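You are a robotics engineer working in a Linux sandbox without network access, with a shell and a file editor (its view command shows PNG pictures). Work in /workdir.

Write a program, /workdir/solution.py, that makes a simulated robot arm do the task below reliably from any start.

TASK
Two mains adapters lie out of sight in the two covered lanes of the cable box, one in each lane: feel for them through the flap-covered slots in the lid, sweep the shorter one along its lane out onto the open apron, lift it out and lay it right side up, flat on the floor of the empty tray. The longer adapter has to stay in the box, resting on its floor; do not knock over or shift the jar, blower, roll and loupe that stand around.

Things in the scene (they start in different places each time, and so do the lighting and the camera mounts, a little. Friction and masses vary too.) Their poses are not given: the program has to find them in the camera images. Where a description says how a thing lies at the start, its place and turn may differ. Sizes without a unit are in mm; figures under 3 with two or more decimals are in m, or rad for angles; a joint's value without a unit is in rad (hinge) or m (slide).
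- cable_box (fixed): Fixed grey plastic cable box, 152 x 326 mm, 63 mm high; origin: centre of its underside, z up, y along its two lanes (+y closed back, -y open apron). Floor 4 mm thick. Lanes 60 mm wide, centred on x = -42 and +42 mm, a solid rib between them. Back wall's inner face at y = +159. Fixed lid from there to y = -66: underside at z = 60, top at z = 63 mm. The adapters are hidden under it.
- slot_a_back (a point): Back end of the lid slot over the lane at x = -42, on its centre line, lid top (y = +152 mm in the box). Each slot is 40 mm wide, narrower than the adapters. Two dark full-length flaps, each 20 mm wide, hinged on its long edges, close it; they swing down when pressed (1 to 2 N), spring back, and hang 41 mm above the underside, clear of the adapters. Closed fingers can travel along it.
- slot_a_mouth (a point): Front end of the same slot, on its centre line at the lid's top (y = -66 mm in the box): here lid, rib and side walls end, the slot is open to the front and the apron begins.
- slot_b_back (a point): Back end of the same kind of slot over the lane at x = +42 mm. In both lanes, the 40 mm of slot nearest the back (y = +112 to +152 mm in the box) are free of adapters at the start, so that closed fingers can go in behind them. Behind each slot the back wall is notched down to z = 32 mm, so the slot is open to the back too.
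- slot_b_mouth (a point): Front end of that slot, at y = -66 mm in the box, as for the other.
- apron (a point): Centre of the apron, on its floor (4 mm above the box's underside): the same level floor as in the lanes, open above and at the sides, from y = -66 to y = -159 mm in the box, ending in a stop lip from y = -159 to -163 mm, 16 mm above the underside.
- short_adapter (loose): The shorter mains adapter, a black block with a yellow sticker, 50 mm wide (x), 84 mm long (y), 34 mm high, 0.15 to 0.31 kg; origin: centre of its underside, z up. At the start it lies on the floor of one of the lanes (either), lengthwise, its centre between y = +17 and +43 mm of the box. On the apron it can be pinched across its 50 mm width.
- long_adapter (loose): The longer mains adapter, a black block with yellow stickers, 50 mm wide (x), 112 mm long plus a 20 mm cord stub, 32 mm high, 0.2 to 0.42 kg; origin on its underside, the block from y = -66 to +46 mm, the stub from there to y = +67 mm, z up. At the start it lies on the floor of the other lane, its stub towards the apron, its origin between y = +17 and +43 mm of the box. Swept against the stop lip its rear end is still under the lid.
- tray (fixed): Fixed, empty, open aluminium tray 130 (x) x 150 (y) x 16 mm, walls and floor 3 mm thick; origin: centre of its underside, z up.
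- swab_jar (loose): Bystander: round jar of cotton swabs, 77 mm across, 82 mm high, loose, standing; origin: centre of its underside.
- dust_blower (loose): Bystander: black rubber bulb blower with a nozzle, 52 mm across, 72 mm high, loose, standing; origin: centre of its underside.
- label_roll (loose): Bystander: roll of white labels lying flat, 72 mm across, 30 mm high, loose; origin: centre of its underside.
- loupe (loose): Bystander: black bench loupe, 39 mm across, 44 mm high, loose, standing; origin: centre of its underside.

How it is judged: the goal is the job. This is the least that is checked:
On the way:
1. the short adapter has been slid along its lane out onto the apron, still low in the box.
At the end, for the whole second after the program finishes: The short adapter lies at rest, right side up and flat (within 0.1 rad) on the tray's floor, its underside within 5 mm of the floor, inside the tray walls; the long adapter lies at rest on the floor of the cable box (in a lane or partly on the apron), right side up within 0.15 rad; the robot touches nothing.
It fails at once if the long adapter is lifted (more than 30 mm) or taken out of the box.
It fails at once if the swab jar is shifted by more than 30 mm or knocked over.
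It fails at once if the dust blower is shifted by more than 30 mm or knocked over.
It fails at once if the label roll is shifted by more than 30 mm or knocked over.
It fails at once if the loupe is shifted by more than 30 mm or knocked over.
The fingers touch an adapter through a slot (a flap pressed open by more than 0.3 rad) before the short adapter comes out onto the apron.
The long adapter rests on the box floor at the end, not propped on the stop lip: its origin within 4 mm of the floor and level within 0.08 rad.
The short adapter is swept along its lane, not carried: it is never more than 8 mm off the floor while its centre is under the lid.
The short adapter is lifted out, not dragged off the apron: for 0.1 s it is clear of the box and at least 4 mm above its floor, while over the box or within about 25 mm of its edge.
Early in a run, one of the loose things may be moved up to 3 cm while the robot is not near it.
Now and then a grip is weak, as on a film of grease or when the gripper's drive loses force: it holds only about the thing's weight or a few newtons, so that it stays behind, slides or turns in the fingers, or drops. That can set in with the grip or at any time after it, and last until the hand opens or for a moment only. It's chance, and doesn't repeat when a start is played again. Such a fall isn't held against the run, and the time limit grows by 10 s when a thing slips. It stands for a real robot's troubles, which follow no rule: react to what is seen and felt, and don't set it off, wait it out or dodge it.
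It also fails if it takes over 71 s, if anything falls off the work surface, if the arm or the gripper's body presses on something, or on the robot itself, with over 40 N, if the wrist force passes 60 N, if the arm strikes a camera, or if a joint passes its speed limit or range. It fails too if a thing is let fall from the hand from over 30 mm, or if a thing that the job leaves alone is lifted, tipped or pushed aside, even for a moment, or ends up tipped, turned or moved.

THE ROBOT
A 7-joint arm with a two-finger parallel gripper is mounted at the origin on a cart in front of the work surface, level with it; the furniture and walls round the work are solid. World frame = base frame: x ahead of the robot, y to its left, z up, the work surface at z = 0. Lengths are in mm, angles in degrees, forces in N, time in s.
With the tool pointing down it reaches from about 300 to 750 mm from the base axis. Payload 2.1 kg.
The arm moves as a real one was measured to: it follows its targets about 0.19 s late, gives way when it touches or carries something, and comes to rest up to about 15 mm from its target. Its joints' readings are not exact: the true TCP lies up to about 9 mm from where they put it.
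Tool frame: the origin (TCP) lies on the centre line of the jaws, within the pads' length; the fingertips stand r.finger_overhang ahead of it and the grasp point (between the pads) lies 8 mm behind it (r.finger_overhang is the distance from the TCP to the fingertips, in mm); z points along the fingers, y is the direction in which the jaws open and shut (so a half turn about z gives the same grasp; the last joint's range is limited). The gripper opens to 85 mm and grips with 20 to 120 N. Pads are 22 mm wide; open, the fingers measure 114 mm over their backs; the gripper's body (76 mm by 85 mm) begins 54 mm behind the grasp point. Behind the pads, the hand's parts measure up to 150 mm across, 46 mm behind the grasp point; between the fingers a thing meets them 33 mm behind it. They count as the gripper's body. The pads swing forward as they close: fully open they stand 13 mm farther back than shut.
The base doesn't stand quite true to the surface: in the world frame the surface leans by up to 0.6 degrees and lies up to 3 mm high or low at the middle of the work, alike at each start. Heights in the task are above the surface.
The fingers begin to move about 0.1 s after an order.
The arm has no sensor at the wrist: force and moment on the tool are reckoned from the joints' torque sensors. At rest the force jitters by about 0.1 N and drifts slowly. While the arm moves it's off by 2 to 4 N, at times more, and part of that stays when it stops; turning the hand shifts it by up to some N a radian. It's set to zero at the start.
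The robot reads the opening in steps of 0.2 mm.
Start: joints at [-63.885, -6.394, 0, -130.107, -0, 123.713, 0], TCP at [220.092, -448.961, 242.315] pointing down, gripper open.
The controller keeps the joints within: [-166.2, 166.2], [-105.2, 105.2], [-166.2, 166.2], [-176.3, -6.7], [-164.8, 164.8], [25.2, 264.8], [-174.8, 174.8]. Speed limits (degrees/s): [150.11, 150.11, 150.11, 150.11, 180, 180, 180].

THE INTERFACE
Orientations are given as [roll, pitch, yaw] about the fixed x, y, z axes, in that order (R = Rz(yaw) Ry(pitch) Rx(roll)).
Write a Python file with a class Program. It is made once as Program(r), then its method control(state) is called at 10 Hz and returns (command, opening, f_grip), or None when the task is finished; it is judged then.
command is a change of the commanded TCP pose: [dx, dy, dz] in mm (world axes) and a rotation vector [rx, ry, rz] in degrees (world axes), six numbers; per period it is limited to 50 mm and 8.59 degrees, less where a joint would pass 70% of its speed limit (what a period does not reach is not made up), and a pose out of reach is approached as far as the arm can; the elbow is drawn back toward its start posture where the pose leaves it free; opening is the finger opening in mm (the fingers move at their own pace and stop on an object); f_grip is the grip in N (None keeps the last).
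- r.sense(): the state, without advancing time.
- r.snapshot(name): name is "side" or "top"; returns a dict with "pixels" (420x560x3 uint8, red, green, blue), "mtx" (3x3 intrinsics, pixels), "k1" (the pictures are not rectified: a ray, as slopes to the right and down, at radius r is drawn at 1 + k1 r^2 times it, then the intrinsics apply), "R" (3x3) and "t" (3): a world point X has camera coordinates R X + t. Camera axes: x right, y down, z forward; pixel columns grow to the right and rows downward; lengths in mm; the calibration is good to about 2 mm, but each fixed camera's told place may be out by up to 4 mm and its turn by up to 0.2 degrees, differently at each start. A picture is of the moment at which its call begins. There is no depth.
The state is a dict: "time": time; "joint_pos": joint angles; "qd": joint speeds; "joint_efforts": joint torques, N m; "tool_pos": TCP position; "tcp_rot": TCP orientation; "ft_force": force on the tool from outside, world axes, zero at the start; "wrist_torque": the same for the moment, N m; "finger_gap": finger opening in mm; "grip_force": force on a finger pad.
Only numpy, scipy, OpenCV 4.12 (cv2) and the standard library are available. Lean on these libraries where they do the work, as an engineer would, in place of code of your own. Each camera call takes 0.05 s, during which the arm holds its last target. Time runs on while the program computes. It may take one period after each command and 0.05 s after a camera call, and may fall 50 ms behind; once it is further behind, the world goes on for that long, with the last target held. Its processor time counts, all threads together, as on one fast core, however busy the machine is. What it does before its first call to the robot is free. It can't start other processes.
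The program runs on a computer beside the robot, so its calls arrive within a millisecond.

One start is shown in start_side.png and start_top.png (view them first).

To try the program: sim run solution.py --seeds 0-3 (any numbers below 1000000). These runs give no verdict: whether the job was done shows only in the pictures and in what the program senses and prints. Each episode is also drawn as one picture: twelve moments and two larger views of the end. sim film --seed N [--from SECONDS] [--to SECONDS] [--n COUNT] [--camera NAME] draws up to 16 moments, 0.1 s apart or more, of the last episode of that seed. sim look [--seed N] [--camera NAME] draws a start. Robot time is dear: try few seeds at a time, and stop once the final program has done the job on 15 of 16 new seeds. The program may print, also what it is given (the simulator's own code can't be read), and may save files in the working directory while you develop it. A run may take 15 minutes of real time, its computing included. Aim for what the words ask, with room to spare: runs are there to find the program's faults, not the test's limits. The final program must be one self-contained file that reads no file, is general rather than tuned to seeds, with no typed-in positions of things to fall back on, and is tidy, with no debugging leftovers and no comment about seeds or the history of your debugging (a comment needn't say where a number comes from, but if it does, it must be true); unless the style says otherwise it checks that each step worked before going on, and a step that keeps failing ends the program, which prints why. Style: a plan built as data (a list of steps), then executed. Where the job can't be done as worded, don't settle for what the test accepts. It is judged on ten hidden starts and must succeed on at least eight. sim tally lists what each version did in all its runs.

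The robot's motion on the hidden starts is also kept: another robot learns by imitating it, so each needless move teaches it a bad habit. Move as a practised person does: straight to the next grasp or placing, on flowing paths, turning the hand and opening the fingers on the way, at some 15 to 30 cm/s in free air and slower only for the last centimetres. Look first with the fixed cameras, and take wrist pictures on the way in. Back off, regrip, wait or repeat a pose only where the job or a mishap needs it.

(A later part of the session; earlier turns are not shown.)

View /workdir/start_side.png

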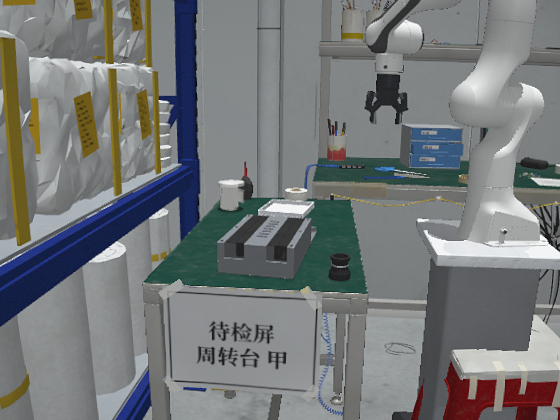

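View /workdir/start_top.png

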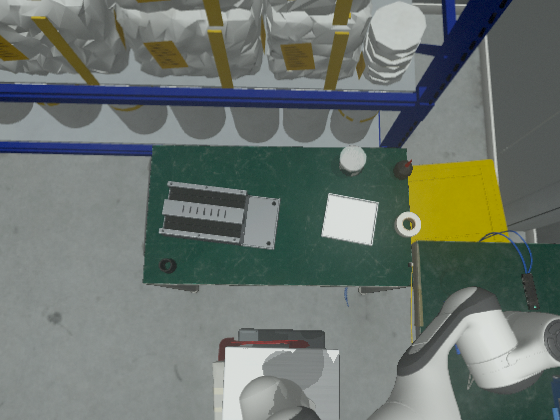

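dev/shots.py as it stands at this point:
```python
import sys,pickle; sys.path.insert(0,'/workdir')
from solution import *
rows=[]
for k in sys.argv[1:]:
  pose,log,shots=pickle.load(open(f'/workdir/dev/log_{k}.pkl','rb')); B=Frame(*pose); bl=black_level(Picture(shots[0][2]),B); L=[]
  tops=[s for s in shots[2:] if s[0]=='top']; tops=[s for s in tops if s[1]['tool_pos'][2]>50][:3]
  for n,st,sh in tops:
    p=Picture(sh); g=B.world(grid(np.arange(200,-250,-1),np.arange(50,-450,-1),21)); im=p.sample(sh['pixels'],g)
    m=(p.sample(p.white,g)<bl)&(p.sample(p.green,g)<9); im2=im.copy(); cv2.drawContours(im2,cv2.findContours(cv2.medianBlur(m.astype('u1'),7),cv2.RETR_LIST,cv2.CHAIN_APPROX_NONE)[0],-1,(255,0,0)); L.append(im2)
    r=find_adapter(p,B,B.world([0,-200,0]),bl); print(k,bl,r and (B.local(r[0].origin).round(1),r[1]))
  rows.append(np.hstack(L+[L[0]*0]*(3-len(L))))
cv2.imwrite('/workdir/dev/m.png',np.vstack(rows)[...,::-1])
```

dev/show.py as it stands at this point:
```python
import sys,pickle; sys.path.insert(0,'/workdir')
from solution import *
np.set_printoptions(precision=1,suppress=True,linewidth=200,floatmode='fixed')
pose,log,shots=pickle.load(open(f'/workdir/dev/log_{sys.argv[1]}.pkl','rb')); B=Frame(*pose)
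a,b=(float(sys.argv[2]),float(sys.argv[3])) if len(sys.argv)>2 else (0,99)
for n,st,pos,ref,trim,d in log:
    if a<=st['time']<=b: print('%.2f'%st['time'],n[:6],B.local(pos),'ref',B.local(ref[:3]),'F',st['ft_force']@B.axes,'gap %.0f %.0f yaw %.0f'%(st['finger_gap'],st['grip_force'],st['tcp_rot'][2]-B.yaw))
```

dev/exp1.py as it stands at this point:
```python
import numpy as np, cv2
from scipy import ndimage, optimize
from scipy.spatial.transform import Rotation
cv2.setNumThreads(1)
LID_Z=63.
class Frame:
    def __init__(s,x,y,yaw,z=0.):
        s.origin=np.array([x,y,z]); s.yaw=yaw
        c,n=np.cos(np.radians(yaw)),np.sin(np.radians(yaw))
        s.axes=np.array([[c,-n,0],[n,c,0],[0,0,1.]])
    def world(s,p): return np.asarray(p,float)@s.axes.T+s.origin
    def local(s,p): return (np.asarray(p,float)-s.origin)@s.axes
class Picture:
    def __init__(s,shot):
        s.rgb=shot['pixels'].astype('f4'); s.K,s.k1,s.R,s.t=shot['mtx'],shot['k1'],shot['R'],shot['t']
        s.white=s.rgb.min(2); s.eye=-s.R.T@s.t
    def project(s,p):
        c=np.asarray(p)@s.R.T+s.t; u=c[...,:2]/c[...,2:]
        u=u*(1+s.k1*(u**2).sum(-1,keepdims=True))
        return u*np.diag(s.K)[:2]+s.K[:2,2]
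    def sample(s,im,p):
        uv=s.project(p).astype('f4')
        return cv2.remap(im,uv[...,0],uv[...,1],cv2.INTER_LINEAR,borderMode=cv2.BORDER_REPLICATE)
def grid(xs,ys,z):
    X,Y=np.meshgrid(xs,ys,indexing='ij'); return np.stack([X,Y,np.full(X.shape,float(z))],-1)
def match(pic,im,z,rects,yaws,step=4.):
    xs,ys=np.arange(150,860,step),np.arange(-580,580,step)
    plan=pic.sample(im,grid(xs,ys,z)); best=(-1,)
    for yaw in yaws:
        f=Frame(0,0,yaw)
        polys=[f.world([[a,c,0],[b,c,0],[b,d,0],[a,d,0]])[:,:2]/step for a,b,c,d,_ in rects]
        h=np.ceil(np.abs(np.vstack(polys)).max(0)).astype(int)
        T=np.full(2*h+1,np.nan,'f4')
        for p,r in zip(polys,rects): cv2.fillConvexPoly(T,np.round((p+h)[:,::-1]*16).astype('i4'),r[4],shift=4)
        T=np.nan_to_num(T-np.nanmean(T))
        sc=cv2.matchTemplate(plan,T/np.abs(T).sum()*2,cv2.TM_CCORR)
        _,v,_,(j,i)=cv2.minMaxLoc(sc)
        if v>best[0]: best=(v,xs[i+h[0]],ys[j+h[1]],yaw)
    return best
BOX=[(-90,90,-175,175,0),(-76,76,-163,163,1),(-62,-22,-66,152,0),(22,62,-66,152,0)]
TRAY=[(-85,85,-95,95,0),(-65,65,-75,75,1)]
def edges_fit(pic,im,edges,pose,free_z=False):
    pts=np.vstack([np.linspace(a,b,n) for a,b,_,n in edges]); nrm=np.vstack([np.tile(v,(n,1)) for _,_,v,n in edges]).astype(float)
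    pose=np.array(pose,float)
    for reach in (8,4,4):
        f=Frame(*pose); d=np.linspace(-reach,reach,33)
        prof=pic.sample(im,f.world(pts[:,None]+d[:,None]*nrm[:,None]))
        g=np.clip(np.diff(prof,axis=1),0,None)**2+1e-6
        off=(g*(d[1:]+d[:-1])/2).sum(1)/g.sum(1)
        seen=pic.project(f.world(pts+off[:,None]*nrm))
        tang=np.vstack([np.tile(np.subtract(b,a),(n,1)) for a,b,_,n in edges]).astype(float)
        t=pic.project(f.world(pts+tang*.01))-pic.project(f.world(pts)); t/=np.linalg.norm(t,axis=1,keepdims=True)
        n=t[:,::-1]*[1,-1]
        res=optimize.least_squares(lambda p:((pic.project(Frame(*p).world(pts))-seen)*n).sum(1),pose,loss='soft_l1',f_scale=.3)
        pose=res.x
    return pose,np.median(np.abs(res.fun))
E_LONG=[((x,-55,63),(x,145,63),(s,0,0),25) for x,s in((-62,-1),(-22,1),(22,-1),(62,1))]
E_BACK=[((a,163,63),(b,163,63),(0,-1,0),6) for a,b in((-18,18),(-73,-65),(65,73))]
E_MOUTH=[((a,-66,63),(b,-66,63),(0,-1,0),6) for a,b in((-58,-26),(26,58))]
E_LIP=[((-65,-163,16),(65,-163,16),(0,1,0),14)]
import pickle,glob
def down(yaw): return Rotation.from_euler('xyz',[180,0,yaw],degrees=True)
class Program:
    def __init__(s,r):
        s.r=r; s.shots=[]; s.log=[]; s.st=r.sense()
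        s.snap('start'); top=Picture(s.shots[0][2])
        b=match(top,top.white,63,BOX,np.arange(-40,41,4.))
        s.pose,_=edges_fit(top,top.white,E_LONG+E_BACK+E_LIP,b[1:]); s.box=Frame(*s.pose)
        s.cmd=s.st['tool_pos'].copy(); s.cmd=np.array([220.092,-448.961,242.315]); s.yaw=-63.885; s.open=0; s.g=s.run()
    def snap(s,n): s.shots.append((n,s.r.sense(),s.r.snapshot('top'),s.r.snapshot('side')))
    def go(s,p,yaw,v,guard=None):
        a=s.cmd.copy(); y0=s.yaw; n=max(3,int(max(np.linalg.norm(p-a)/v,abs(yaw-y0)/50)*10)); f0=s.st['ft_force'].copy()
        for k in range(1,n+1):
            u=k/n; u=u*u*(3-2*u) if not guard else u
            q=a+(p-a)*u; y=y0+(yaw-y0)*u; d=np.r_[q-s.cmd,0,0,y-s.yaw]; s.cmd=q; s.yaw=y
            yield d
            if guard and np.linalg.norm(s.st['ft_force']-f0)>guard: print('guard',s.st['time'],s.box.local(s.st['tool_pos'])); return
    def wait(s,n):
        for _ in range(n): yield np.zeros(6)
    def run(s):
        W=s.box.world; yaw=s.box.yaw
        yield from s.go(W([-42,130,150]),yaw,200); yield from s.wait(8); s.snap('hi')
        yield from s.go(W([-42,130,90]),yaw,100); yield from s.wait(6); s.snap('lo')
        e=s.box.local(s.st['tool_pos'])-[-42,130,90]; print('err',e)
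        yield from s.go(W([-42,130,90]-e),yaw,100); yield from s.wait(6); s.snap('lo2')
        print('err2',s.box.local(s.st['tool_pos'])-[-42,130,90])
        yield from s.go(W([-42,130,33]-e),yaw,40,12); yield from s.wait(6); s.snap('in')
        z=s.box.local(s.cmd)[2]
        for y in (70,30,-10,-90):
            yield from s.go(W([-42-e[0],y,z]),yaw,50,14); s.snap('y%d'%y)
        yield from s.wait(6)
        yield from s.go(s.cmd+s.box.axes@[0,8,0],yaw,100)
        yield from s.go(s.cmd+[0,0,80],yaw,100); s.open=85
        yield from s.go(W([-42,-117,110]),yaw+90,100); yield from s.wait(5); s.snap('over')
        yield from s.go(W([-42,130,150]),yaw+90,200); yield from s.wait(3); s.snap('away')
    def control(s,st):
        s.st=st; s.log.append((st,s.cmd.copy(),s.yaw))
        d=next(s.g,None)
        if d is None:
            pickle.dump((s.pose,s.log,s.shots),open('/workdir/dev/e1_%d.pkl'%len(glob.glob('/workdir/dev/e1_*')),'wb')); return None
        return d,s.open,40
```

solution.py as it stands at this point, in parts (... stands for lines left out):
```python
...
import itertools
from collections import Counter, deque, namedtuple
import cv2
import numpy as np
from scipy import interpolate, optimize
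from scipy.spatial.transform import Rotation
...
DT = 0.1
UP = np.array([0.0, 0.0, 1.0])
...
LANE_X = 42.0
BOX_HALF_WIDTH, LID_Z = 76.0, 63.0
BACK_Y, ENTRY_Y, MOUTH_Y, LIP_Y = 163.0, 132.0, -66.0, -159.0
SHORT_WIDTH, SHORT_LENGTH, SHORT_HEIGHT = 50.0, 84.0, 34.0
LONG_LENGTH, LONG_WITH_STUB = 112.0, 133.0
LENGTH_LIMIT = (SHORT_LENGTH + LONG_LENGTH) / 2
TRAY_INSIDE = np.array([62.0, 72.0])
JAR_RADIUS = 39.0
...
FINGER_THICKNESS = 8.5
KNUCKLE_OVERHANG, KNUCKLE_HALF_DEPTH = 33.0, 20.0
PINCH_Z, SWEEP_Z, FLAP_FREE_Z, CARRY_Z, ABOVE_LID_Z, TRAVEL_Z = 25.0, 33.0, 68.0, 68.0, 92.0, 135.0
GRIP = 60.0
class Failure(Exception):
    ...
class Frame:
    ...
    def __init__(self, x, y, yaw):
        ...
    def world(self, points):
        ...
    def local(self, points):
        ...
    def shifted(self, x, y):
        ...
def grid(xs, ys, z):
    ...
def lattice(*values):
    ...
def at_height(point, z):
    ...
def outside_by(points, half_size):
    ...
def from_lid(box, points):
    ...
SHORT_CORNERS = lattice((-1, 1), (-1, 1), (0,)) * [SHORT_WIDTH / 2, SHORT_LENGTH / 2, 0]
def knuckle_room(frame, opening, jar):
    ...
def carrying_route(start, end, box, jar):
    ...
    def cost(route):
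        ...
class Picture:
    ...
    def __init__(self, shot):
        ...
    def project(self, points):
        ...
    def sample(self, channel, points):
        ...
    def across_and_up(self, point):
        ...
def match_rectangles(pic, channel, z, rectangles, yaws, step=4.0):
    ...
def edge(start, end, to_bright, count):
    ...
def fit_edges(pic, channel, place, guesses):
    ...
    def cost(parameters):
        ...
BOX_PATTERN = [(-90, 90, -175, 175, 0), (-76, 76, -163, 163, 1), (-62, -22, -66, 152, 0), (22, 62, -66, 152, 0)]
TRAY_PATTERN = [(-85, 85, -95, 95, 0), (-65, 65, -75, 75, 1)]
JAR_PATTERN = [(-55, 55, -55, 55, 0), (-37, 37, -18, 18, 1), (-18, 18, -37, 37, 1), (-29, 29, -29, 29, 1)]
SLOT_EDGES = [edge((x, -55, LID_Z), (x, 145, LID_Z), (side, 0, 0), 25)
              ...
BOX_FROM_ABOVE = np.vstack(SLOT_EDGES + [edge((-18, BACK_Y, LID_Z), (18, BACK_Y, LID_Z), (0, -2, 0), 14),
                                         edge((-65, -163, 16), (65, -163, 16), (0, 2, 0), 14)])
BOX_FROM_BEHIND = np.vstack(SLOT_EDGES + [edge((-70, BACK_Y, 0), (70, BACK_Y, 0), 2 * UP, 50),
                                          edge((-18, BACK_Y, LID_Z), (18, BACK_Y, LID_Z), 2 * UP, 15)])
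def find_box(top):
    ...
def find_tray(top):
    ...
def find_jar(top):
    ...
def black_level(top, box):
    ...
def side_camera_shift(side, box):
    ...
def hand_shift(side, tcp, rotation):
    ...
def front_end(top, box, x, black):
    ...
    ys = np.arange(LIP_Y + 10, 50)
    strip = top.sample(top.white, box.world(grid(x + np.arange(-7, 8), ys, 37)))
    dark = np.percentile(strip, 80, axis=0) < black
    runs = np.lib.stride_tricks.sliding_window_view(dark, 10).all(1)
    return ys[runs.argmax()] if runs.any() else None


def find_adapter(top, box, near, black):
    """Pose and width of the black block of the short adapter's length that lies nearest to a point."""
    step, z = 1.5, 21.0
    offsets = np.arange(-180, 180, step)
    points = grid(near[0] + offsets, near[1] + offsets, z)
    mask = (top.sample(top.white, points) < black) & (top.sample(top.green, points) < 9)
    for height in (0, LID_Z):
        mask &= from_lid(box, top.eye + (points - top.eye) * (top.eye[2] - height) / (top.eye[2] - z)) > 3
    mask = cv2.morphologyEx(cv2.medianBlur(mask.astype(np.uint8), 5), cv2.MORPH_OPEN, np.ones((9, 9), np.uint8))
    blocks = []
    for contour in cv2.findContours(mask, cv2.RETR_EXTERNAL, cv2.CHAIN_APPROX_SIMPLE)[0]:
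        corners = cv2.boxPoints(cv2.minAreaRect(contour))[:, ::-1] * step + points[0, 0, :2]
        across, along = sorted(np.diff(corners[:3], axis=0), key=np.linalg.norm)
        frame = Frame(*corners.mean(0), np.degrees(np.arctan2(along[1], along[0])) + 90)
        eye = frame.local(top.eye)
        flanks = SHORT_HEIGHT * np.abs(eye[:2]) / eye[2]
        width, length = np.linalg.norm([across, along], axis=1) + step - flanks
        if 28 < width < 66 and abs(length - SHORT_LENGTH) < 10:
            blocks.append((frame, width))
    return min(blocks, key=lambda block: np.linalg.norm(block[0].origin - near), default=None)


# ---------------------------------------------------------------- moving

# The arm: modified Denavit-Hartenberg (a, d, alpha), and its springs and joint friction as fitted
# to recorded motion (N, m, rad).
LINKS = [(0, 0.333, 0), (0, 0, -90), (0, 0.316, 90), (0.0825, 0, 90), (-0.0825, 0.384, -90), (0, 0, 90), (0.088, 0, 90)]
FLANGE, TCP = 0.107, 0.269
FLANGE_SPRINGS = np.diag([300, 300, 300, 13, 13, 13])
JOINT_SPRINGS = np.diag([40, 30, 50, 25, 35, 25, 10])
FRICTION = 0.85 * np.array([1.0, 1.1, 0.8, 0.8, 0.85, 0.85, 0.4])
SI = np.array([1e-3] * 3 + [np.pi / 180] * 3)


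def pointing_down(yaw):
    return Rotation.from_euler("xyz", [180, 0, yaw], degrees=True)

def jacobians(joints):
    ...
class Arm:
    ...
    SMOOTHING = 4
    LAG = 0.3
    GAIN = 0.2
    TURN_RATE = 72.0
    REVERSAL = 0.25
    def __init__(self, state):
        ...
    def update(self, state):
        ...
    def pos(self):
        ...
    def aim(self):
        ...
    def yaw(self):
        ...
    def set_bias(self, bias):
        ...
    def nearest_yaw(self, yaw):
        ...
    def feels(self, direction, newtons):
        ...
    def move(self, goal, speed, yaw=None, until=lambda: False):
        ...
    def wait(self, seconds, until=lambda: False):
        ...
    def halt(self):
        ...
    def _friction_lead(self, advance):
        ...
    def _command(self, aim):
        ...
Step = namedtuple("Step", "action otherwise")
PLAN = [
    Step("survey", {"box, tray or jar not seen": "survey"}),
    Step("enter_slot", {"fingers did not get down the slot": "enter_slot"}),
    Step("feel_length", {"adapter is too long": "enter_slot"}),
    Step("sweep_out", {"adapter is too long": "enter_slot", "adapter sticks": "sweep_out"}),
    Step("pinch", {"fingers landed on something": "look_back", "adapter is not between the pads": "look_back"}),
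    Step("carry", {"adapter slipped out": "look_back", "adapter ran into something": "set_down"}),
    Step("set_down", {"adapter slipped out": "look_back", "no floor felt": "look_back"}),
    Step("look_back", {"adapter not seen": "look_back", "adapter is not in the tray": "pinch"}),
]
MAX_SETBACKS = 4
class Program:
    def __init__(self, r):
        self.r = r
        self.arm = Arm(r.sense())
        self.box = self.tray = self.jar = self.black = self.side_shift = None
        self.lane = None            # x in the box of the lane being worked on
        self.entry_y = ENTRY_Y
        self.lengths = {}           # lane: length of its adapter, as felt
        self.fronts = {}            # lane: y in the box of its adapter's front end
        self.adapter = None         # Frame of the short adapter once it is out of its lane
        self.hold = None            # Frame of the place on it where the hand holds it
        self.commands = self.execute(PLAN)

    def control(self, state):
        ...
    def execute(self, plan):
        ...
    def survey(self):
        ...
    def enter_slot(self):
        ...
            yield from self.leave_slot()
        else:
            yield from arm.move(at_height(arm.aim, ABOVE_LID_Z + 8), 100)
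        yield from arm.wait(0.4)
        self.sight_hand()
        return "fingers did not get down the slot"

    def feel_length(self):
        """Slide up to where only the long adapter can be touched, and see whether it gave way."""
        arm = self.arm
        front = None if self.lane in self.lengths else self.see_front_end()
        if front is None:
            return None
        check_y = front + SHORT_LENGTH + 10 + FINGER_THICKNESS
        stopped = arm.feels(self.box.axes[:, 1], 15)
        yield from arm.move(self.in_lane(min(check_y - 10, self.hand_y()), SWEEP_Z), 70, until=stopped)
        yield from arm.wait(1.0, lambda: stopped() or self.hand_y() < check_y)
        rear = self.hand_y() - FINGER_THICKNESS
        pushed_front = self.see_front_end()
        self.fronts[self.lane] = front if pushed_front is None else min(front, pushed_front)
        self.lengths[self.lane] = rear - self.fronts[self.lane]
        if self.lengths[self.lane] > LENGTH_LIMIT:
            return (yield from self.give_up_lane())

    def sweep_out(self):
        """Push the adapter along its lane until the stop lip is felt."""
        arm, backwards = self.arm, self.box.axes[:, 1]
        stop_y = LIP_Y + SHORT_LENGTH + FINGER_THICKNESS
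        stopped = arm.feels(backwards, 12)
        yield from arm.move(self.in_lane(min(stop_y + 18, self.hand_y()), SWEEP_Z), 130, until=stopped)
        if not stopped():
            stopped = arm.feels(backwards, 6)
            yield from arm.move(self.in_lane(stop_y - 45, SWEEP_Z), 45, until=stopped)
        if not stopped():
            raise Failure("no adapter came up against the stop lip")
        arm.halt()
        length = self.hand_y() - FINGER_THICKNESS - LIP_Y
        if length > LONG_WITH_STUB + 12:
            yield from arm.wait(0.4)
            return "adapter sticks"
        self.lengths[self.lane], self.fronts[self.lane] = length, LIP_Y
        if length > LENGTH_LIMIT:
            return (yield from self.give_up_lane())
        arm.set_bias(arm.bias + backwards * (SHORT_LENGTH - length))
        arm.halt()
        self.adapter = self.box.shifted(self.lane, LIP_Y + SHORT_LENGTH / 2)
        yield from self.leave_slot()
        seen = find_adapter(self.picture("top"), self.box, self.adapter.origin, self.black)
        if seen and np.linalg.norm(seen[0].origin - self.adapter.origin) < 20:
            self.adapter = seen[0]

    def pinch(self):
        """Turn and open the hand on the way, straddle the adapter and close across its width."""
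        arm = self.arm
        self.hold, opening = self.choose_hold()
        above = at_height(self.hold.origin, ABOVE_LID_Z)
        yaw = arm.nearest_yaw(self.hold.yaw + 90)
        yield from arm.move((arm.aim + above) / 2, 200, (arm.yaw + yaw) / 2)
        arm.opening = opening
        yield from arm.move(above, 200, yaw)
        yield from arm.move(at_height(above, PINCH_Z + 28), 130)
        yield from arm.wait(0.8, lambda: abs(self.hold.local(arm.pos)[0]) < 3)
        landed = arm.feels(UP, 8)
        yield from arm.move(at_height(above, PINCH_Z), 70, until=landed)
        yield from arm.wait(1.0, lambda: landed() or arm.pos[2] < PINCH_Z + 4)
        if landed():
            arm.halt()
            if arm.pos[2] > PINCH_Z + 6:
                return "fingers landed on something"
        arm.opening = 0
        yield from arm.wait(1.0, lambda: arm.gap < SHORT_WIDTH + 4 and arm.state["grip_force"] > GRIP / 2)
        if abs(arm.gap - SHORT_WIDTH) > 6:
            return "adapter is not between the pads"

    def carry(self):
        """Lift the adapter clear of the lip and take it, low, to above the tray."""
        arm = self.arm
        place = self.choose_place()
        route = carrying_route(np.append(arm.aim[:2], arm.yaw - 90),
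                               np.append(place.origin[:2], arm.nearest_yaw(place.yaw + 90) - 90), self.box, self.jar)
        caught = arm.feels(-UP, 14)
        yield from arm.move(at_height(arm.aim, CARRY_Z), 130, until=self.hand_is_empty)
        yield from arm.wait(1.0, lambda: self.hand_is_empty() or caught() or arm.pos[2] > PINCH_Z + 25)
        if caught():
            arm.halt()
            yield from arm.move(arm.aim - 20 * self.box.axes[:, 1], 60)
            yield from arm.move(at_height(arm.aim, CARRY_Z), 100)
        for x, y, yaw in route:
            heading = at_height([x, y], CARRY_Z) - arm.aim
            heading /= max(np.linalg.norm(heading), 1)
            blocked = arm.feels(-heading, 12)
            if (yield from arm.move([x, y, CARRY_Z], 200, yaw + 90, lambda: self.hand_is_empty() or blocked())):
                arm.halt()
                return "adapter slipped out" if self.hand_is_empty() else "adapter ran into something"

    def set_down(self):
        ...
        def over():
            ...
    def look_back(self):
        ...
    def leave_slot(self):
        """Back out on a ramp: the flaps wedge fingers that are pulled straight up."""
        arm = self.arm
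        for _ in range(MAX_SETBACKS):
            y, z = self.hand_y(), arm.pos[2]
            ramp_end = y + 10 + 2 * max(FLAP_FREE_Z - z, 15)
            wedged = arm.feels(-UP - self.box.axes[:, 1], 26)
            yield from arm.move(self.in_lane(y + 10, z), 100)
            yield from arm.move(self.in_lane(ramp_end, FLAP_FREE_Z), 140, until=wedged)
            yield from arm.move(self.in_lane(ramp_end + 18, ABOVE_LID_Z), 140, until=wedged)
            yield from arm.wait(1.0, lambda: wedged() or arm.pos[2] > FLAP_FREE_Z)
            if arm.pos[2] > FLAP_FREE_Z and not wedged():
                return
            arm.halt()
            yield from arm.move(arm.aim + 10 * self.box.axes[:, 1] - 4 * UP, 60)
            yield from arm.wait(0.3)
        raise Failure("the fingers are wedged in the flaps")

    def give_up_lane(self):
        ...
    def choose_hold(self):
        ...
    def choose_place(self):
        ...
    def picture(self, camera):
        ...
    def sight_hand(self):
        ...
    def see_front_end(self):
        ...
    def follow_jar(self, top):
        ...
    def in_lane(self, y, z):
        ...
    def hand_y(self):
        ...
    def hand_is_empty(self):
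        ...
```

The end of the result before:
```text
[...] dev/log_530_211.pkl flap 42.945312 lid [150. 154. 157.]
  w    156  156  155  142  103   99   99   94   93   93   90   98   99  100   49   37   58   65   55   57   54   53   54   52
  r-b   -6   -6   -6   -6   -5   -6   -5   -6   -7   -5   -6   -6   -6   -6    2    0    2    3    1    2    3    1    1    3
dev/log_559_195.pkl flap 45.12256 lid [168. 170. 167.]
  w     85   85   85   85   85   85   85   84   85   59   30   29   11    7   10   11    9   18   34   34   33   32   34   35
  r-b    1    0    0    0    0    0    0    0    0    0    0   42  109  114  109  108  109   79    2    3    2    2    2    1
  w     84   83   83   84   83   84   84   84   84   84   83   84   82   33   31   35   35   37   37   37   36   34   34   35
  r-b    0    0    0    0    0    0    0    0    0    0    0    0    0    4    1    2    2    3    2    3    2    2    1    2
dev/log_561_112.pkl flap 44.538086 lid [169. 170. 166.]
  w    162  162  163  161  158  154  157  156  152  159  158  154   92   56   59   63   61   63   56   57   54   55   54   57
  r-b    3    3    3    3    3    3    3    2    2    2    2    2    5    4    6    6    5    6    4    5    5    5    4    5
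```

```bash
cd /workdir; python3 - <<'E'
s=open('solution.py').read()
def rep(a,b):
    global s
    assert s.count(a)==1,a
    s=s.replace(a,b)
a=s.index("def find_adapter"); b=s.index("# ---------------------------------------------------------------- moving")
s=s[:a]+'''def find_adapter(top, box, near, black):
    """Pose and width of the dark block near a point that is most like the short adapter, or None.

    Its top may be in shadow or may shine, so several thresholds are tried.
    """
    step, z = 1.5, 21.0
    offsets = np.arange(-180, 180, step)
    points = grid(near[0] + offsets, near[1] + offsets, z)
    white = cv2.medianBlur(top.sample(top.white, points), 5)
    possible = cv2.medianBlur(top.sample(top.green, points), 5) < 9
    for height in (0, LID_Z):
        on_sight_line = top.eye + (points - top.eye) * (top.eye[2] - height) / (top.eye[2] - z)
        possible &= from_lid(box, on_sight_line) > 3
    blocks = []
    for threshold in black + np.array([-18, -8, 2, 14, 30, 50]):
        mask = cv2.morphologyEx((possible & (white < threshold)).astype(np.uint8), cv2.MORPH_OPEN, np.ones((9, 9)))
        for contour in cv2.findContours(mask, cv2.RETR_EXTERNAL, cv2.CHAIN_APPROX_SIMPLE)[0]:
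            rectangle = cv2.minAreaRect(contour)
            corners = cv2.boxPoints(rectangle)[:, ::-1] * step + points[0, 0, :2]
            across, along = sorted(np.diff(corners[:3], axis=0), key=np.linalg.norm)
            frame = Frame(*corners.mean(0), np.degrees(np.arctan2(along[1], along[0])) + 90)
            eye = frame.local(top.eye)
            flanks = SHORT_HEIGHT * np.abs(eye[:2]) / eye[2]
            width, length = np.linalg.norm([across, along], axis=1) + step - flanks
            unfilled = 1 - cv2.contourArea(contour) / max(np.prod(rectangle[1]), 1)
            if 28 < width < 62 and abs(length - SHORT_LENGTH) < 10 and unfilled < 0.2:
                misfit = abs(width - SHORT_WIDTH) + abs(length - SHORT_LENGTH) + 60 * unfilled
                blocks.append((misfit + 0.05 * np.linalg.norm(frame.origin - near), frame, width))
    return min(blocks, key=lambda block: block[0])[1:] if blocks else None


'''+s[b:]
a=s.index("    def feel_length"); b=s.index("    def sweep_out")
s=s[:a]+'''    def feel_length(self):
        """Slide up through where only the long adapter can be touched, and see whether it gives way."""
        arm = self.arm
        front = None if self.lane in self.fronts else self.see_front_end()
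        if front is None:
            return None
        self.fronts[self.lane] = front
        goal = self.in_lane(min(front + SHORT_LENGTH + FINGER_THICKNESS, self.hand_y()), SWEEP_Z)
        stopped = arm.feels(self.box.axes[:, 1], 15)
        for reach in (LONG_WITH_STUB - 8, SHORT_LENGTH + 10):
            def there():
                return stopped() or self.hand_y() - FINGER_THICKNESS < front + reach

            yield from arm.move(goal, 70, until=there)
            yield from arm.wait(1.0, there)
            rear = self.hand_y() - FINGER_THICKNESS
            pushed = self.see_front_end()
            if pushed is not None and pushed < front - 3 and rear - pushed > LENGTH_LIMIT:
                self.fronts[self.lane] = pushed
                return (yield from self.give_up_lane())

'''+s[b:]
rep("        self.lengths[self.lane], self.fronts[self.lane] = length, LIP_Y\n","        self.fronts[self.lane] = LIP_Y\n")
rep("        self.lengths = {}           # lane: length of its adapter, as felt\n","")
rep("ramp_end = y + 10 + 2 * max(FLAP_FREE_Z - z, 15)","ramp_end = y + 10 + 2.2 * max(FLAP_FREE_Z - z, 15)")
rep("self.in_lane(ramp_end + 18, ABOVE_LID_Z), 140","self.in_lane(ramp_end + 24, ABOVE_LID_Z), 150")
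rep("self.in_lane(ramp_end, FLAP_FREE_Z), 140","self.in_lane(ramp_end, FLAP_FREE_Z), 150")
rep("self.box.axes[:, 1], 26)","self.box.axes[:, 1], 30)")
rep('''        yield from arm.wait(0.8, lambda: abs(self.hold.local(arm.pos)[0]) < 3)
''','''        room = (opening - SHORT_WIDTH) / 2
        yield from arm.wait(1.5, lambda: np.linalg.norm(arm.pos - arm.aim) < 3 * room
                            and abs(self.hold.local(arm.pos)[0]) < room / 3)
''')
rep("arm.move([x, y, CARRY_Z], 200,","arm.move([x, y, CARRY_Z], 200 if len(route) == 1 else 160,")
open('solution.py','w').write(s)
m=open('dev/mk.sh').read()
m=m.replace("{int(k):round(float(v),1) for k,v in s.lengths.items()},","")
m=m.replace("s.log.append(","s.bb=0; s.log.append(")
open('dev/mk.sh','w').write(m)
E
python3 dev/shots.py 530_211 561_112 527_123 559_195 496_73; bash dev/mk.sh; sim run dev/logged.py --seeds 6-9
```

```text
530_211 66.94531 (array([ -45.2, -115.2,    0. ]), np.float64(51.142358382638946))
530_211 66.94531 (array([   4.1, -341.9,    0. ]), np.float64(48.75091780852257))
530_211 66.94531 (array([   4.1, -341.9,    0. ]), np.float64(48.75091780852257))
561_112 68.538086 (array([ -46. , -115.6,    0. ]), np.float64(47.251182603055874))
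561_112 68.538086 (array([ -18.3, -331.2,    0. ]), np.float64(48.57394425420933))
527_123 75.09766 (array([  44.4, -116.9,    0. ]), np.float64(48.41348943267617))
527_123 75.09766 (array([ -79.9, -273.4,    0. ]), np.float64(50.142282264674506))
559_195 69.12256 (array([  41.2, -116.5,    0. ]), np.float64(52.14534981866876))
559_195 69.12256 (array([  44.4, -324.9,    0. ]), np.float64(49.271004521190484))
496_73 71.0 (array([  38.4, -115.2,    0. ]), np.float64(48.910444303489854))
496_73 71.0 (array([-132. , -256.6,    0. ]), np.float64(48.98240756931434))
seed 6: ran (17.37 s, 0.07 s of it while the program computed)
  peaks (forces smoothed over 0.04 s; joint_speed as a share of its limit): {'wrist_N': 8.9, 'joint_speed': 0.47}
  printed:
       feel_length {-42: -22.0} bias [-2.5 -0.1  5.5]
       sweep_out {-42: -159.0} bias [-2.5 -1.   5.5]
       apron [ -39.  -117.9    0. ] -2.7
       pinch gap 49.3 [-0.3 -2.7 27. ] jar [  25.5 -243.1    0. ]
       down [ 0.1  2.  26.5]
       seen [ 4.6 -0.2  0. ] 3
    Done: the short adapter lies in the tray.
       log 602_141
seed 7: ran (17.28 s, 0.08 s of it while the program computed)
  peaks (forces smoothed over 0.04 s; joint_speed as a share of its limit): {'wrist_N': 11.57, 'joint_speed': 0.33}
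  printed:
       feel_length {-42: -4.0} bias [0.2 0.1 4.7]
       sweep_out {-42: -159.0} bias [0.2 0.8 4.7]
       apron [ -44.5 -117.     0. ] 0.3
       pinch gap 48.9 [-1.6 -0.5 26.9] jar [  82.3 -233.1    0. ]
       down [ 0.5  5.3 26.4]
       seen [4.3 3.8 0. ] -1
    Done: the short adapter lies in the tray.
       log 610_59
seed 8: ran (22.18 s, 0.08 s of it while the program computed)
  peaks (forces smoothed over 0.04 s; joint_speed as a share of its limit): {'wrist_N': 10.67, 'joint_speed': 0.32}
  printed:
       feel_length {-42: -56.0} bias [-2.3 -0.   2.4]
    6.6 s, feel_length: adapter is too long
       feel_length {-42: -56.0, 42: -12.0} bias [-2.3 -0.   2.4]
       sweep_out {-42: -56.0, 42: -159.0} bias [-2.3 -0.8  2.4]
       apron [  44.6 -115.5    0. ] 0.9
       pinch gap 48.9 [-1.1 -1.4 27.1] jar [ 128.8 -346.1    0. ]
       down [ 2.3  3.2 25.3]
       seen [2.9 1.5 0. ] -1
    Done: the short adapter lies in the tray.
       log 525_166
seed 9: ran (17.78 s, 0.08 s of it while the program computed)
  peaks (forces smoothed over 0.04 s; joint_speed as a share of its limit): {'wrist_N': 13.15, 'joint_speed': 0.51}
  printed:
       feel_length {-42: -3.0} bias [ 4.2 -0.5  1.5]
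       sweep_out {-42: -159.0} bias [ 4.2 -1.7  1.5]
       apron [ -46.4 -116.6    0. ] 0.1
       pinch gap 48.9 [-0.9 -1.3 25.6] jar [ 179.3 -338.6    0. ]
       down [ 2.9  1.4 23.6]
       seen [2.1 2.4 0. ] -1
    Done: the short adapter lies in the tray.
       log 460_135
seed 6 drawn, picture: /workdir/pics/film_52_6.png
seed 7 drawn, picture: /workdir/pics/film_52_7.png
seed 8 drawn, picture: /workdir/pics/film_52_8.png
seed 9 drawn, picture: /workdir/pics/film_52_9.png
4 run
```

```bash
cd /workdir; for s in 17 18 19 20 21 25 26 27 28 29 30 31 32; do sim look --seed $s --camera top >/dev/null; python3 - $s <<'E'
import sys,cv2,pickle,numpy as np,glob,os
f=max(glob.glob('pics/look*'),key=os.path.getmtime); im=cv2.resize(cv2.imread(f)[...,::-1],(560,420)).astype(float)
print(sys.argv[1],min((np.abs(im-pickle.load(open(f'dev/cap_{i}.pkl','rb'))['top']['pixels']).mean().round(1),i) for i in range(12,36)))
E
done
```

View /workdir/pics/film_52_8.png

```text
17 (np.float64(0.0), 16)
18 (np.float64(0.0), 17)
19 (np.float64(0.0), 19)
20 (np.float64(0.0), 20)
21 (np.float64(0.0), 21)
25 (np.float64(0.0), 25)
26 (np.float64(0.0), 26)
27 (np.float64(0.0), 27)
28 (np.float64(0.0), 28)
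29 (np.float64(0.0), 29)
30 (np.float64(0.0), 30)
31 (np.float64(0.0), 31)
32 (np.float64(0.0), 32)
```

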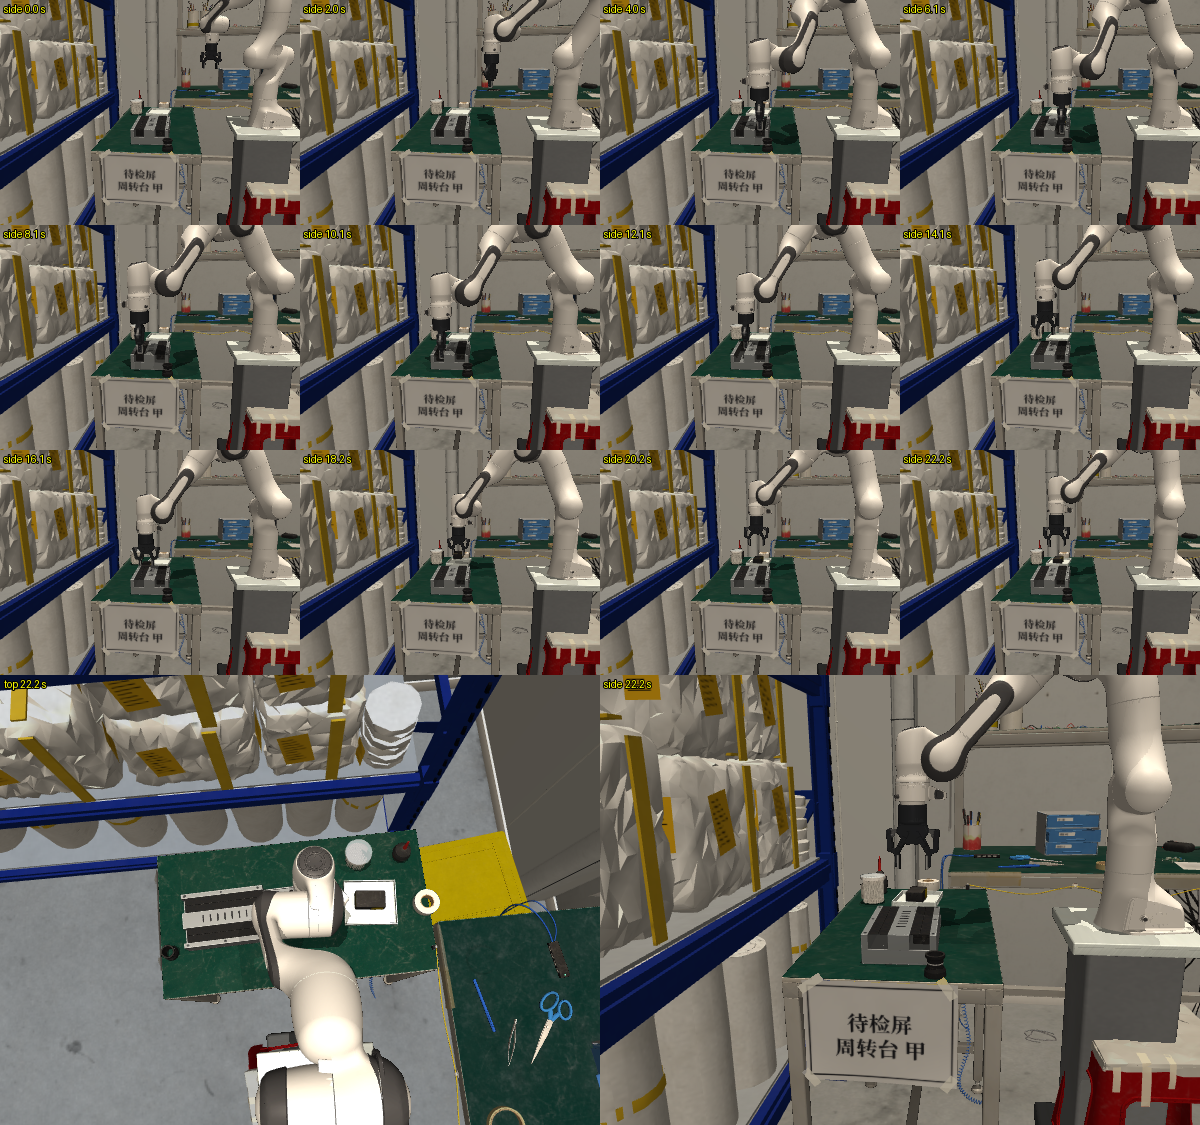

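```bash
cd /workdir; for s in 16 20 27 30; do sim run dev/logged.py --seeds $s-$s > dev/o$s.txt & done; wait; cat dev/o{16,20,27,30}.txt; sim tally
```

```text
seed 16: ran (17.47 s, 0.07 s of it while the program computed)
  peaks (forces smoothed over 0.04 s; joint_speed as a share of its limit): {'wrist_N': 12.03, 'joint_speed': 0.32}
  printed:
       feel_length {-42: -1.0} bias [-4.  -0.8  3.9]
       sweep_out {-42: -159.0} bias [-4.  -2.9  3.9]
       apron [ -45.  -115.6    0. ] 1.9
       pinch gap 49.1 [-4.6 -0.1 26.1] jar [ -20.5 -231.8    0. ]
       down [ 1.8  2.4 25.1]
       seen [ 4.8 -1.3  0. ] -3
    Done: the short adapter lies in the tray.
       log 612_3
seed 16 drawn, picture: /workdir/pics/film_55_16.png
1 run
seed 20: ran (16.98 s, 0.08 s of it while the program computed)
  peaks (forces smoothed over 0.04 s; joint_speed as a share of its limit): {'wrist_N': 13.5, 'joint_speed': 0.49}
  printed:
       feel_length {-42: -21.0} bias [-3.6 -0.9  4.1]
       sweep_out {-42: -159.0} bias [-3.6 -5.   4.1]
       apron [ -42. -114.    0.] -0.6
       pinch gap 48.9 [-0.5 -3.  26.7] jar [  73.3 -250.     0. ]
       down [-4.6  1.8 30.7]
       seen [ 1.6 -5.4  0. ] 0
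    Done: the short adapter lies in the tray.
       log 587_57
seed 20 drawn, picture: /workdir/pics/film_56_20.png
1 run
seed 27: ran (22.38 s, 0.08 s of it while the program computed)
  peaks (forces smoothed over 0.04 s; joint_speed as a share of its limit): {'wrist_N': 10.44, 'joint_speed': 0.32}
  printed:
       feel_length {-42: -38.0} bias [-0.8  0.5  3.9]
    6.1 s, feel_length: adapter is too long
       feel_length {-42: -38.0, 42: -2.0} bias [-0.8  0.5  3.9]
       sweep_out {-42: -38.0, 42: -159.0} bias [-0.8 -0.5  3.9]
       apron [  38.1 -116.     0. ] 0.3
       pinch gap 48.9 [-3.3  0.  26.2] jar [143.5 -88.8   0. ]
       down [ 2.2  0.2 23.8]
       seen [ 5.7 10.7  0. ] -1
    Done: the short adapter lies in the tray.
       log 552_64
seed 27 drawn, picture: /workdir/pics/film_53_27.png
1 run
seed 30: ran (23.48 s, 0.08 s of it while the program computed)
  peaks (forces smoothed over 0.04 s; joint_speed as a share of its limit): {'wrist_N': 11.87, 'joint_speed': 0.48}
  printed:
       feel_length {-42: -37.0} bias [-8.  -2.9  5. ]
    6.3 s, feel_length: adapter is too long
       feel_length {-42: -37.0, 42: -24.0} bias [-8.  -2.9  5. ]
       sweep_out {-42: -37.0, 42: -159.0} bias [-8.  -4.4  5. ]
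       apron [  39.2 -115.     0. ] -0.3
       pinch gap 49.1 [-2.8 -0.8 25.6] jar [ 140.5 -161.6    0. ]
       down [ 1.8  0.5 24. ]
       seen [ 3.9 -7.1  0. ] 1
    Done: the short adapter lies in the tray.
       log 511_149
seed 30 drawn, picture: /workdir/pics/film_54_30.png
1 run
version 1, dev/cap.py: 36 runs, on seeds 0-35; peak wrist force 0 N, highest fall 0 mm, largest shift of a thing to be left alone 0 mm
version 2, dev/exp1.py: 1 runs, on seeds 1; peak wrist force 33 N, highest fall 1 mm, largest shift of a thing to be left alone 0 mm
version 3, dev/exp2.py: 3 runs, on seeds 2,7,11; peak wrist force 45 N, highest fall 0 mm, largest shift of a thing to be left alone 0 mm
version 4, dev/logged.py: 2 runs, on seeds 1-2; peak wrist force 38 N, highest fall 0 mm, largest shift of a thing to be left alone 0 mm
version 5, dev/logged.py: 2 runs, on seeds 1-2; peak wrist force 37 N, highest fall 0 mm, largest shift of a thing to be left alone 0 mm
version 6, dev/logged.py: 4 runs, on seeds 2-5; peak wrist force 17 N, highest fall 0 mm, largest shift of a thing to be left alone 0 mm
version 7, dev/logged.py: 8 runs, on seeds 6-9,16,20,27,30; peak wrist force 14 N, highest fall 0 mm, largest shift of a thing to be left alone 0 mm
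The program as it stands hasn't run.
```

```bash
cd /workdir; python3 dev/show.py 587_57 10.8 15.2; cat > dev/inj.sh <<'E'
# usage: inj.sh name distance   (opens the hand once in the carry, hiding it from the program)
cp dev/logged.py dev/inj_$1.py; cat >> dev/inj_$1.py <<P
_L=Program
class Program(_L):
    n=-1; p0=None
    def control(s,st):
        if s.cur=='carry' and s.p0 is None: s.p0=st['tool_pos'].copy()
        if s.n<0 and s.p0 is not None and np.linalg.norm(st['tool_pos']-s.p0)>=$2: s.n=0; print('   DROP',st['time'],s.box.local(s.arm.pos))
        if 0<=s.n<=$3+3: st=dict(st,finger_gap=min(st['finger_gap'],49.))
        d=super().control(st)
        if s.n>=0:
            s.n+=1
            if s.n<=$3: d=(d[0],55,d[2])
        return d
P
E
bash dev/inj.sh a 0 7; bash dev/inj.sh b 44 2; bash dev/inj.sh c 70 2; bash dev/inj.sh d 100 2
(sim run dev/inj_a.py --seeds 6-6 > dev/oa.txt & sim run dev/inj_b.py --seeds 7-7 > dev/ob.txt & sim run dev/inj_c.py --seeds 9-9 > dev/oc.txt & sim run dev/inj_d.py --seeds 5-5 > dev/od.txt & wait); cat dev/o[a-d].txt
```

```text
10.83 pinch [ -45.7 -109.7   25.1] ref [ -42.0 -114.0   25.0] F [-0.9 -6.4  1.0] gap 80 0 yaw 89
10.93 pinch [ -44.4 -110.3   24.6] ref [ -42.0 -114.0   25.0] F [-1.0 -5.3  0.8] gap 67 0 yaw 89
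11.03 pinch [ -43.1 -110.9   25.2] ref [ -42.0 -114.0   25.0] F [-1.6 -6.3  0.9] gap 53 0 yaw 89
11.13 carry [ -41.4 -111.0   26.7] ref [ -42.0 -114.0   28.6] F [-1.1 -6.2 -0.9] gap 49 65 yaw 89
11.23 carry [ -41.7 -111.1   25.8] ref [ -42.0 -114.0   35.8] F [-0.7 -5.3 -0.1] gap 49 65 yaw 89
11.33 carry [ -41.6 -111.2   25.9] ref [ -42.0 -114.0   46.5] F [-0.6 -4.8 -1.1] gap 49 65 yaw 89
11.43 carry [ -42.6 -111.3   26.7] ref [ -42.0 -114.0   57.2] F [-0.3 -4.9 -3.4] gap 49 65 yaw 89
11.53 carry [ -43.5 -111.2   30.8] ref [ -42.0 -114.0   64.4] F [-0.4 -5.6 -3.0] gap 49 65 yaw 90
11.63 carry [ -43.1 -111.4   39.6] ref [ -42.0 -114.0   68.0] F [-0.1 -5.2 -2.9] gap 49 65 yaw 90
11.73 carry [ -41.9 -112.4   51.1] ref [ -45.2 -117.7   68.0] F [ 0.5 -6.3 -3.1] gap 49 65 yaw 90
11.83 carry [ -40.8 -113.8   61.6] ref [ -51.7 -125.1   68.0] F [-0.5 -6.3 -2.0] gap 49 65 yaw 90
11.93 carry [ -38.9 -115.8   68.5] ref [ -61.4 -136.2   68.0] F [-0.4 -5.3 -1.8] gap 49 65 yaw 90
12.03 carry [ -40.8 -119.8   70.2] ref [ -74.4 -151.0   68.0] F [ 0.7 -5.9 -1.7] gap 49 65 yaw 91
12.13 carry [ -47.6 -127.8   68.7] ref [ -87.4 -165.8   68.0] F [ 1.4 -4.8 -1.7] gap 49 65 yaw 91
12.23 carry [ -57.6 -140.5   66.2] ref [-100.3 -180.7   68.0] F [ 0.6 -5.2 -2.3] gap 49 65 yaw 92
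12.33 carry [ -70.3 -156.9   64.2] ref [-113.3 -195.5   68.0] F [ 0.2 -6.1 -2.4] gap 49 65 yaw 93
12.43 carry [ -84.3 -174.1   63.5] ref [-126.3 -210.3   68.0] F [-0.0 -5.0 -2.2] gap 49 63 yaw 94
12.53 carry [ -98.5 -190.1   64.0] ref [-139.3 -225.1   68.0] F [ 0.7 -6.2 -2.4] gap 49 69 yaw 95
12.63 set_do [-112.7 -204.7   65.1] ref [-149.0 -236.2   68.0] F [ 0.1 -5.8 -1.9] gap 49 69 yaw 96
12.73 set_do [-126.8 -218.4   66.4] ref [-155.5 -243.6   68.0] F [ 0.7 -6.2 -2.7] gap 49 69 yaw 97
12.83 set_do [-139.9 -231.0   67.7] ref [-158.7 -247.3   65.6] F [ 0.3 -6.7 -2.4] gap 49 69 yaw 98
12.93 set_do [-150.6 -240.9   68.8] ref [-158.7 -247.3   60.8] F [ 0.1 -5.9 -2.2] gap 49 69 yaw 98
13.03 set_do [-157.6 -246.9   68.9] ref [-158.7 -247.3   53.5] F [-0.1 -5.7 -1.7] gap 49 69 yaw 99
13.13 set_do [-160.7 -248.5   66.5] ref [-158.7 -247.3   45.4] F [-1.0 -6.1 -1.6] gap 49 69 yaw 99
13.23 set_do [-162.1 -247.9   62.3] ref [-158.7 -247.3   38.8] F [ 0.7 -5.8 -1.3] gap 49 69 yaw 99
13.33 set_do [-162.8 -247.7   56.0] ref [-158.7 -247.3   33.8] F [-0.4 -5.6 -1.1] gap 49 69 yaw 99
13.43 set_do [-163.2 -247.5   48.3] ref [-158.7 -247.3   30.2] F [ 1.0 -6.0 -0.4] gap 49 70 yaw 99
13.53 set_do [-163.7 -247.0   40.5] ref [-158.7 -247.3   26.8] F [-0.2 -5.7 -1.5] gap 49 70 yaw 99
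13.63 set_do [-164.4 -246.4   33.8] ref [-158.7 -247.3   23.2] F [ 0.1 -6.1 -1.1] gap 49 70 yaw 99
13.73 look_b [-163.5 -246.3   30.7] ref [-163.5 -246.3   30.7] F [-1.6 -5.6  9.2] gap 49 71 yaw 100
13.83 look_b [-161.5 -247.1   31.2] ref [-163.5 -246.3   30.7] F [-0.4 -5.3  2.4] gap 49 70 yaw 100
13.93 look_b [-161.2 -246.7   31.1] ref [-163.5 -246.3   34.7] F [-0.1 -6.2  0.3] gap 62 0 yaw 100
14.03 look_b [-160.8 -245.9   31.1] ref [-163.5 -246.3   42.6] F [-0.9 -6.0 -0.5] gap 68 0 yaw 100
14.13 look_b [-160.5 -245.2   32.4] ref [-163.5 -246.3   54.5] F [ 0.7 -6.0 -0.8] gap 68 0 yaw 100
14.23 look_b [-160.9 -244.9   36.7] ref [-163.5 -246.3   70.4] F [-0.0 -5.5 -0.9] gap 68 0 yaw 100
14.33 look_b [-160.9 -244.7   44.8] ref [-163.5 -246.3   86.2] F [ 0.5 -5.4 -0.3] gap 68 0 yaw 100
14.43 look_b [-160.7 -244.6   56.6] ref [-163.5 -240.4   99.0] F [ 0.8 -5.6 -1.4] gap 68 0 yaw 100
14.53 look_b [-160.5 -244.5   71.7] ref [-163.5 -228.6  108.7] F [ 0.2 -6.2 -1.0] gap 68 0 yaw 100
14.63 look_b [-160.2 -243.2   87.9] ref [-163.5 -210.9  115.4] F [-0.0 -7.3 -0.3] gap 68 0 yaw 100
14.73 look_b [-159.4 -237.2  102.4] ref [-163.5 -187.3  118.9] F [ 0.6 -7.1  0.3] gap 68 0 yaw 99
14.83 look_b [-158.9 -224.4  113.0] ref [-163.5 -163.8  122.5] F [-0.0 -7.1  0.9] gap 68 0 yaw 99
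14.93 look_b [-158.8 -204.9  119.3] ref [-163.5 -140.2  126.1] F [ 1.3 -8.0  0.5] gap 68 0 yaw 100
15.03 look_b [-159.3 -181.1  122.4] ref [-163.5 -116.6  129.6] F [ 0.7 -6.7  0.2] gap 68 0 yaw 100
15.13 look_b [-160.2 -156.1  124.3] ref [-163.5  -98.9  132.3] F [ 0.1 -6.0  0.7] gap 68 0 yaw 100
seed 6: ran (22.93 s, 0.08 s of it while the program computed)
  peaks (forces smoothed over 0.04 s; joint_speed as a share of its limit): {'wrist_N': 11.92, 'joint_speed': 0.47}
  printed:
       feel_length {-42: -22.0} bias [-2.6 -0.1  5.5]
       sweep_out {-42: -159.0} bias [-2.6 -0.8  5.5]
       apron [ -39.  -117.9    0. ] -2.7
       pinch gap 49.3 [-0.4 -2.8 27. ] jar [  25.5 -243.1    0. ]
       DROP 11.6333 [ -38.5 -115.1   27. ]
    12.5 s, carry: adapter slipped out
       seen [ 92.3 177.7   0. ] 12
    14.4 s, look_back: adapter is not in the tray
       pinch gap 48.9 [-0.5 -0.1 27.6] jar [  25.5 -243.1    0. ]
       down [ 2.9  2.9 26.8]
       seen [6.6 1.6 0. ] 1
    Done: the short adapter lies in the tray.
       log 602_141
seed 6 drawn, picture: /workdir/pics/film_60_6.png
1 run
seed 7: ran (22.83 s, 0.08 s of it while the program computed)
  peaks (forces smoothed over 0.04 s; joint_speed as a share of its limit): {'wrist_N': 16.69, 'joint_speed': 0.33}
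  printed:
       feel_length {-42: -4.0} bias [0.2 0.1 4.7]
       sweep_out {-42: -159.0} bias [0.2 0.8 4.7]
       apron [ -44.5 -117.     0. ] 0.3
       pinch gap 48.9 [-1.6 -0.5 26.9] jar [  82.3 -233.1    0. ]
       DROP 12.2333 [ -44.8 -124.1   68.5]
    12.6 s, carry: adapter slipped out
       seen [80.6 90.8  0. ] -5
    14.5 s, look_back: adapter is not in the tray
       pinch gap 49.3 [-3.3 -0.5 27.2] jar [  82.3 -233.1    0. ]
       down [ 3.3  1.2 15.5]
       seen [5.5 1.7 0. ] 0
    Done: the short adapter lies in the tray.
       log 610_59
seed 7 drawn, picture: /workdir/pics/film_59_7.png
1 run
seed 9: ran (22.83 s, 0.08 s of it while the program computed)
  peaks (forces smoothed over 0.04 s; joint_speed as a share of its limit): {'wrist_N': 13.15, 'joint_speed': 0.51}
  printed:
       feel_length {-42: -3.0} bias [ 4.2 -0.5  1.5]
       sweep_out {-42: -159.0} bias [ 4.2 -1.7  1.5]
       apron [ -46.4 -116.6    0. ] 0.1
       pinch gap 48.9 [-0.9 -1.3 25.6] jar [ 179.3 -338.6    0. ]
       DROP 12.3333 [ -34.6 -151.1   70.2]
    12.7 s, carry: adapter slipped out
       seen [-66.1 109.7   0. ] 5
    14.6 s, look_back: adapter is not in the tray
       pinch gap 49.1 [-2.9 -0.5 23.7] jar [ 179.3 -338.6    0. ]
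       down [ 0.4  3.3 28.1]
       seen [-0.2  1.8  0. ] 0
    Done: the short adapter lies in the tray.
       log 460_135
seed 9 drawn, picture: /workdir/pics/film_58_9.png
1 run
seed 5: ran (22.53 s, 0.08 s of it while the program computed)
  peaks (forces smoothed over 0.04 s; joint_speed as a share of its limit): {'wrist_N': 10.84, 'joint_speed': 0.5}
  printed:
       feel_length {-42: -17.0} bias [-3.4 -0.8  2.7]
       sweep_out {-42: -159.0} bias [-3.4 -1.8  2.7]
       apron [ -45.6 -115.6    0. ] -0.4
       pinch gap 48.9 [ 0.1 -2.7 26.8] jar [ 126.1 -208.3    0. ]
       DROP 12.7333 [ -39.6 -191.4   71.1]
       down [-1.4 46.4 68.4]
    13.1 s, set_down: adapter slipped out
       seen [-1.9 95.3  0. ] 5
    15.0 s, look_back: adapter is not in the tray
       pinch gap 49.1 [-0.3  0.1 26.6] jar [ 126.5 -212.3    0. ]
       down [ 0.3  2.6 29.1]
       seen [2.5 2.  0. ] 0
    Done: the short adapter lies in the tray.
       log 561_112
seed 5 drawn, picture: /workdir/pics/film_57_5.png
1 run
```

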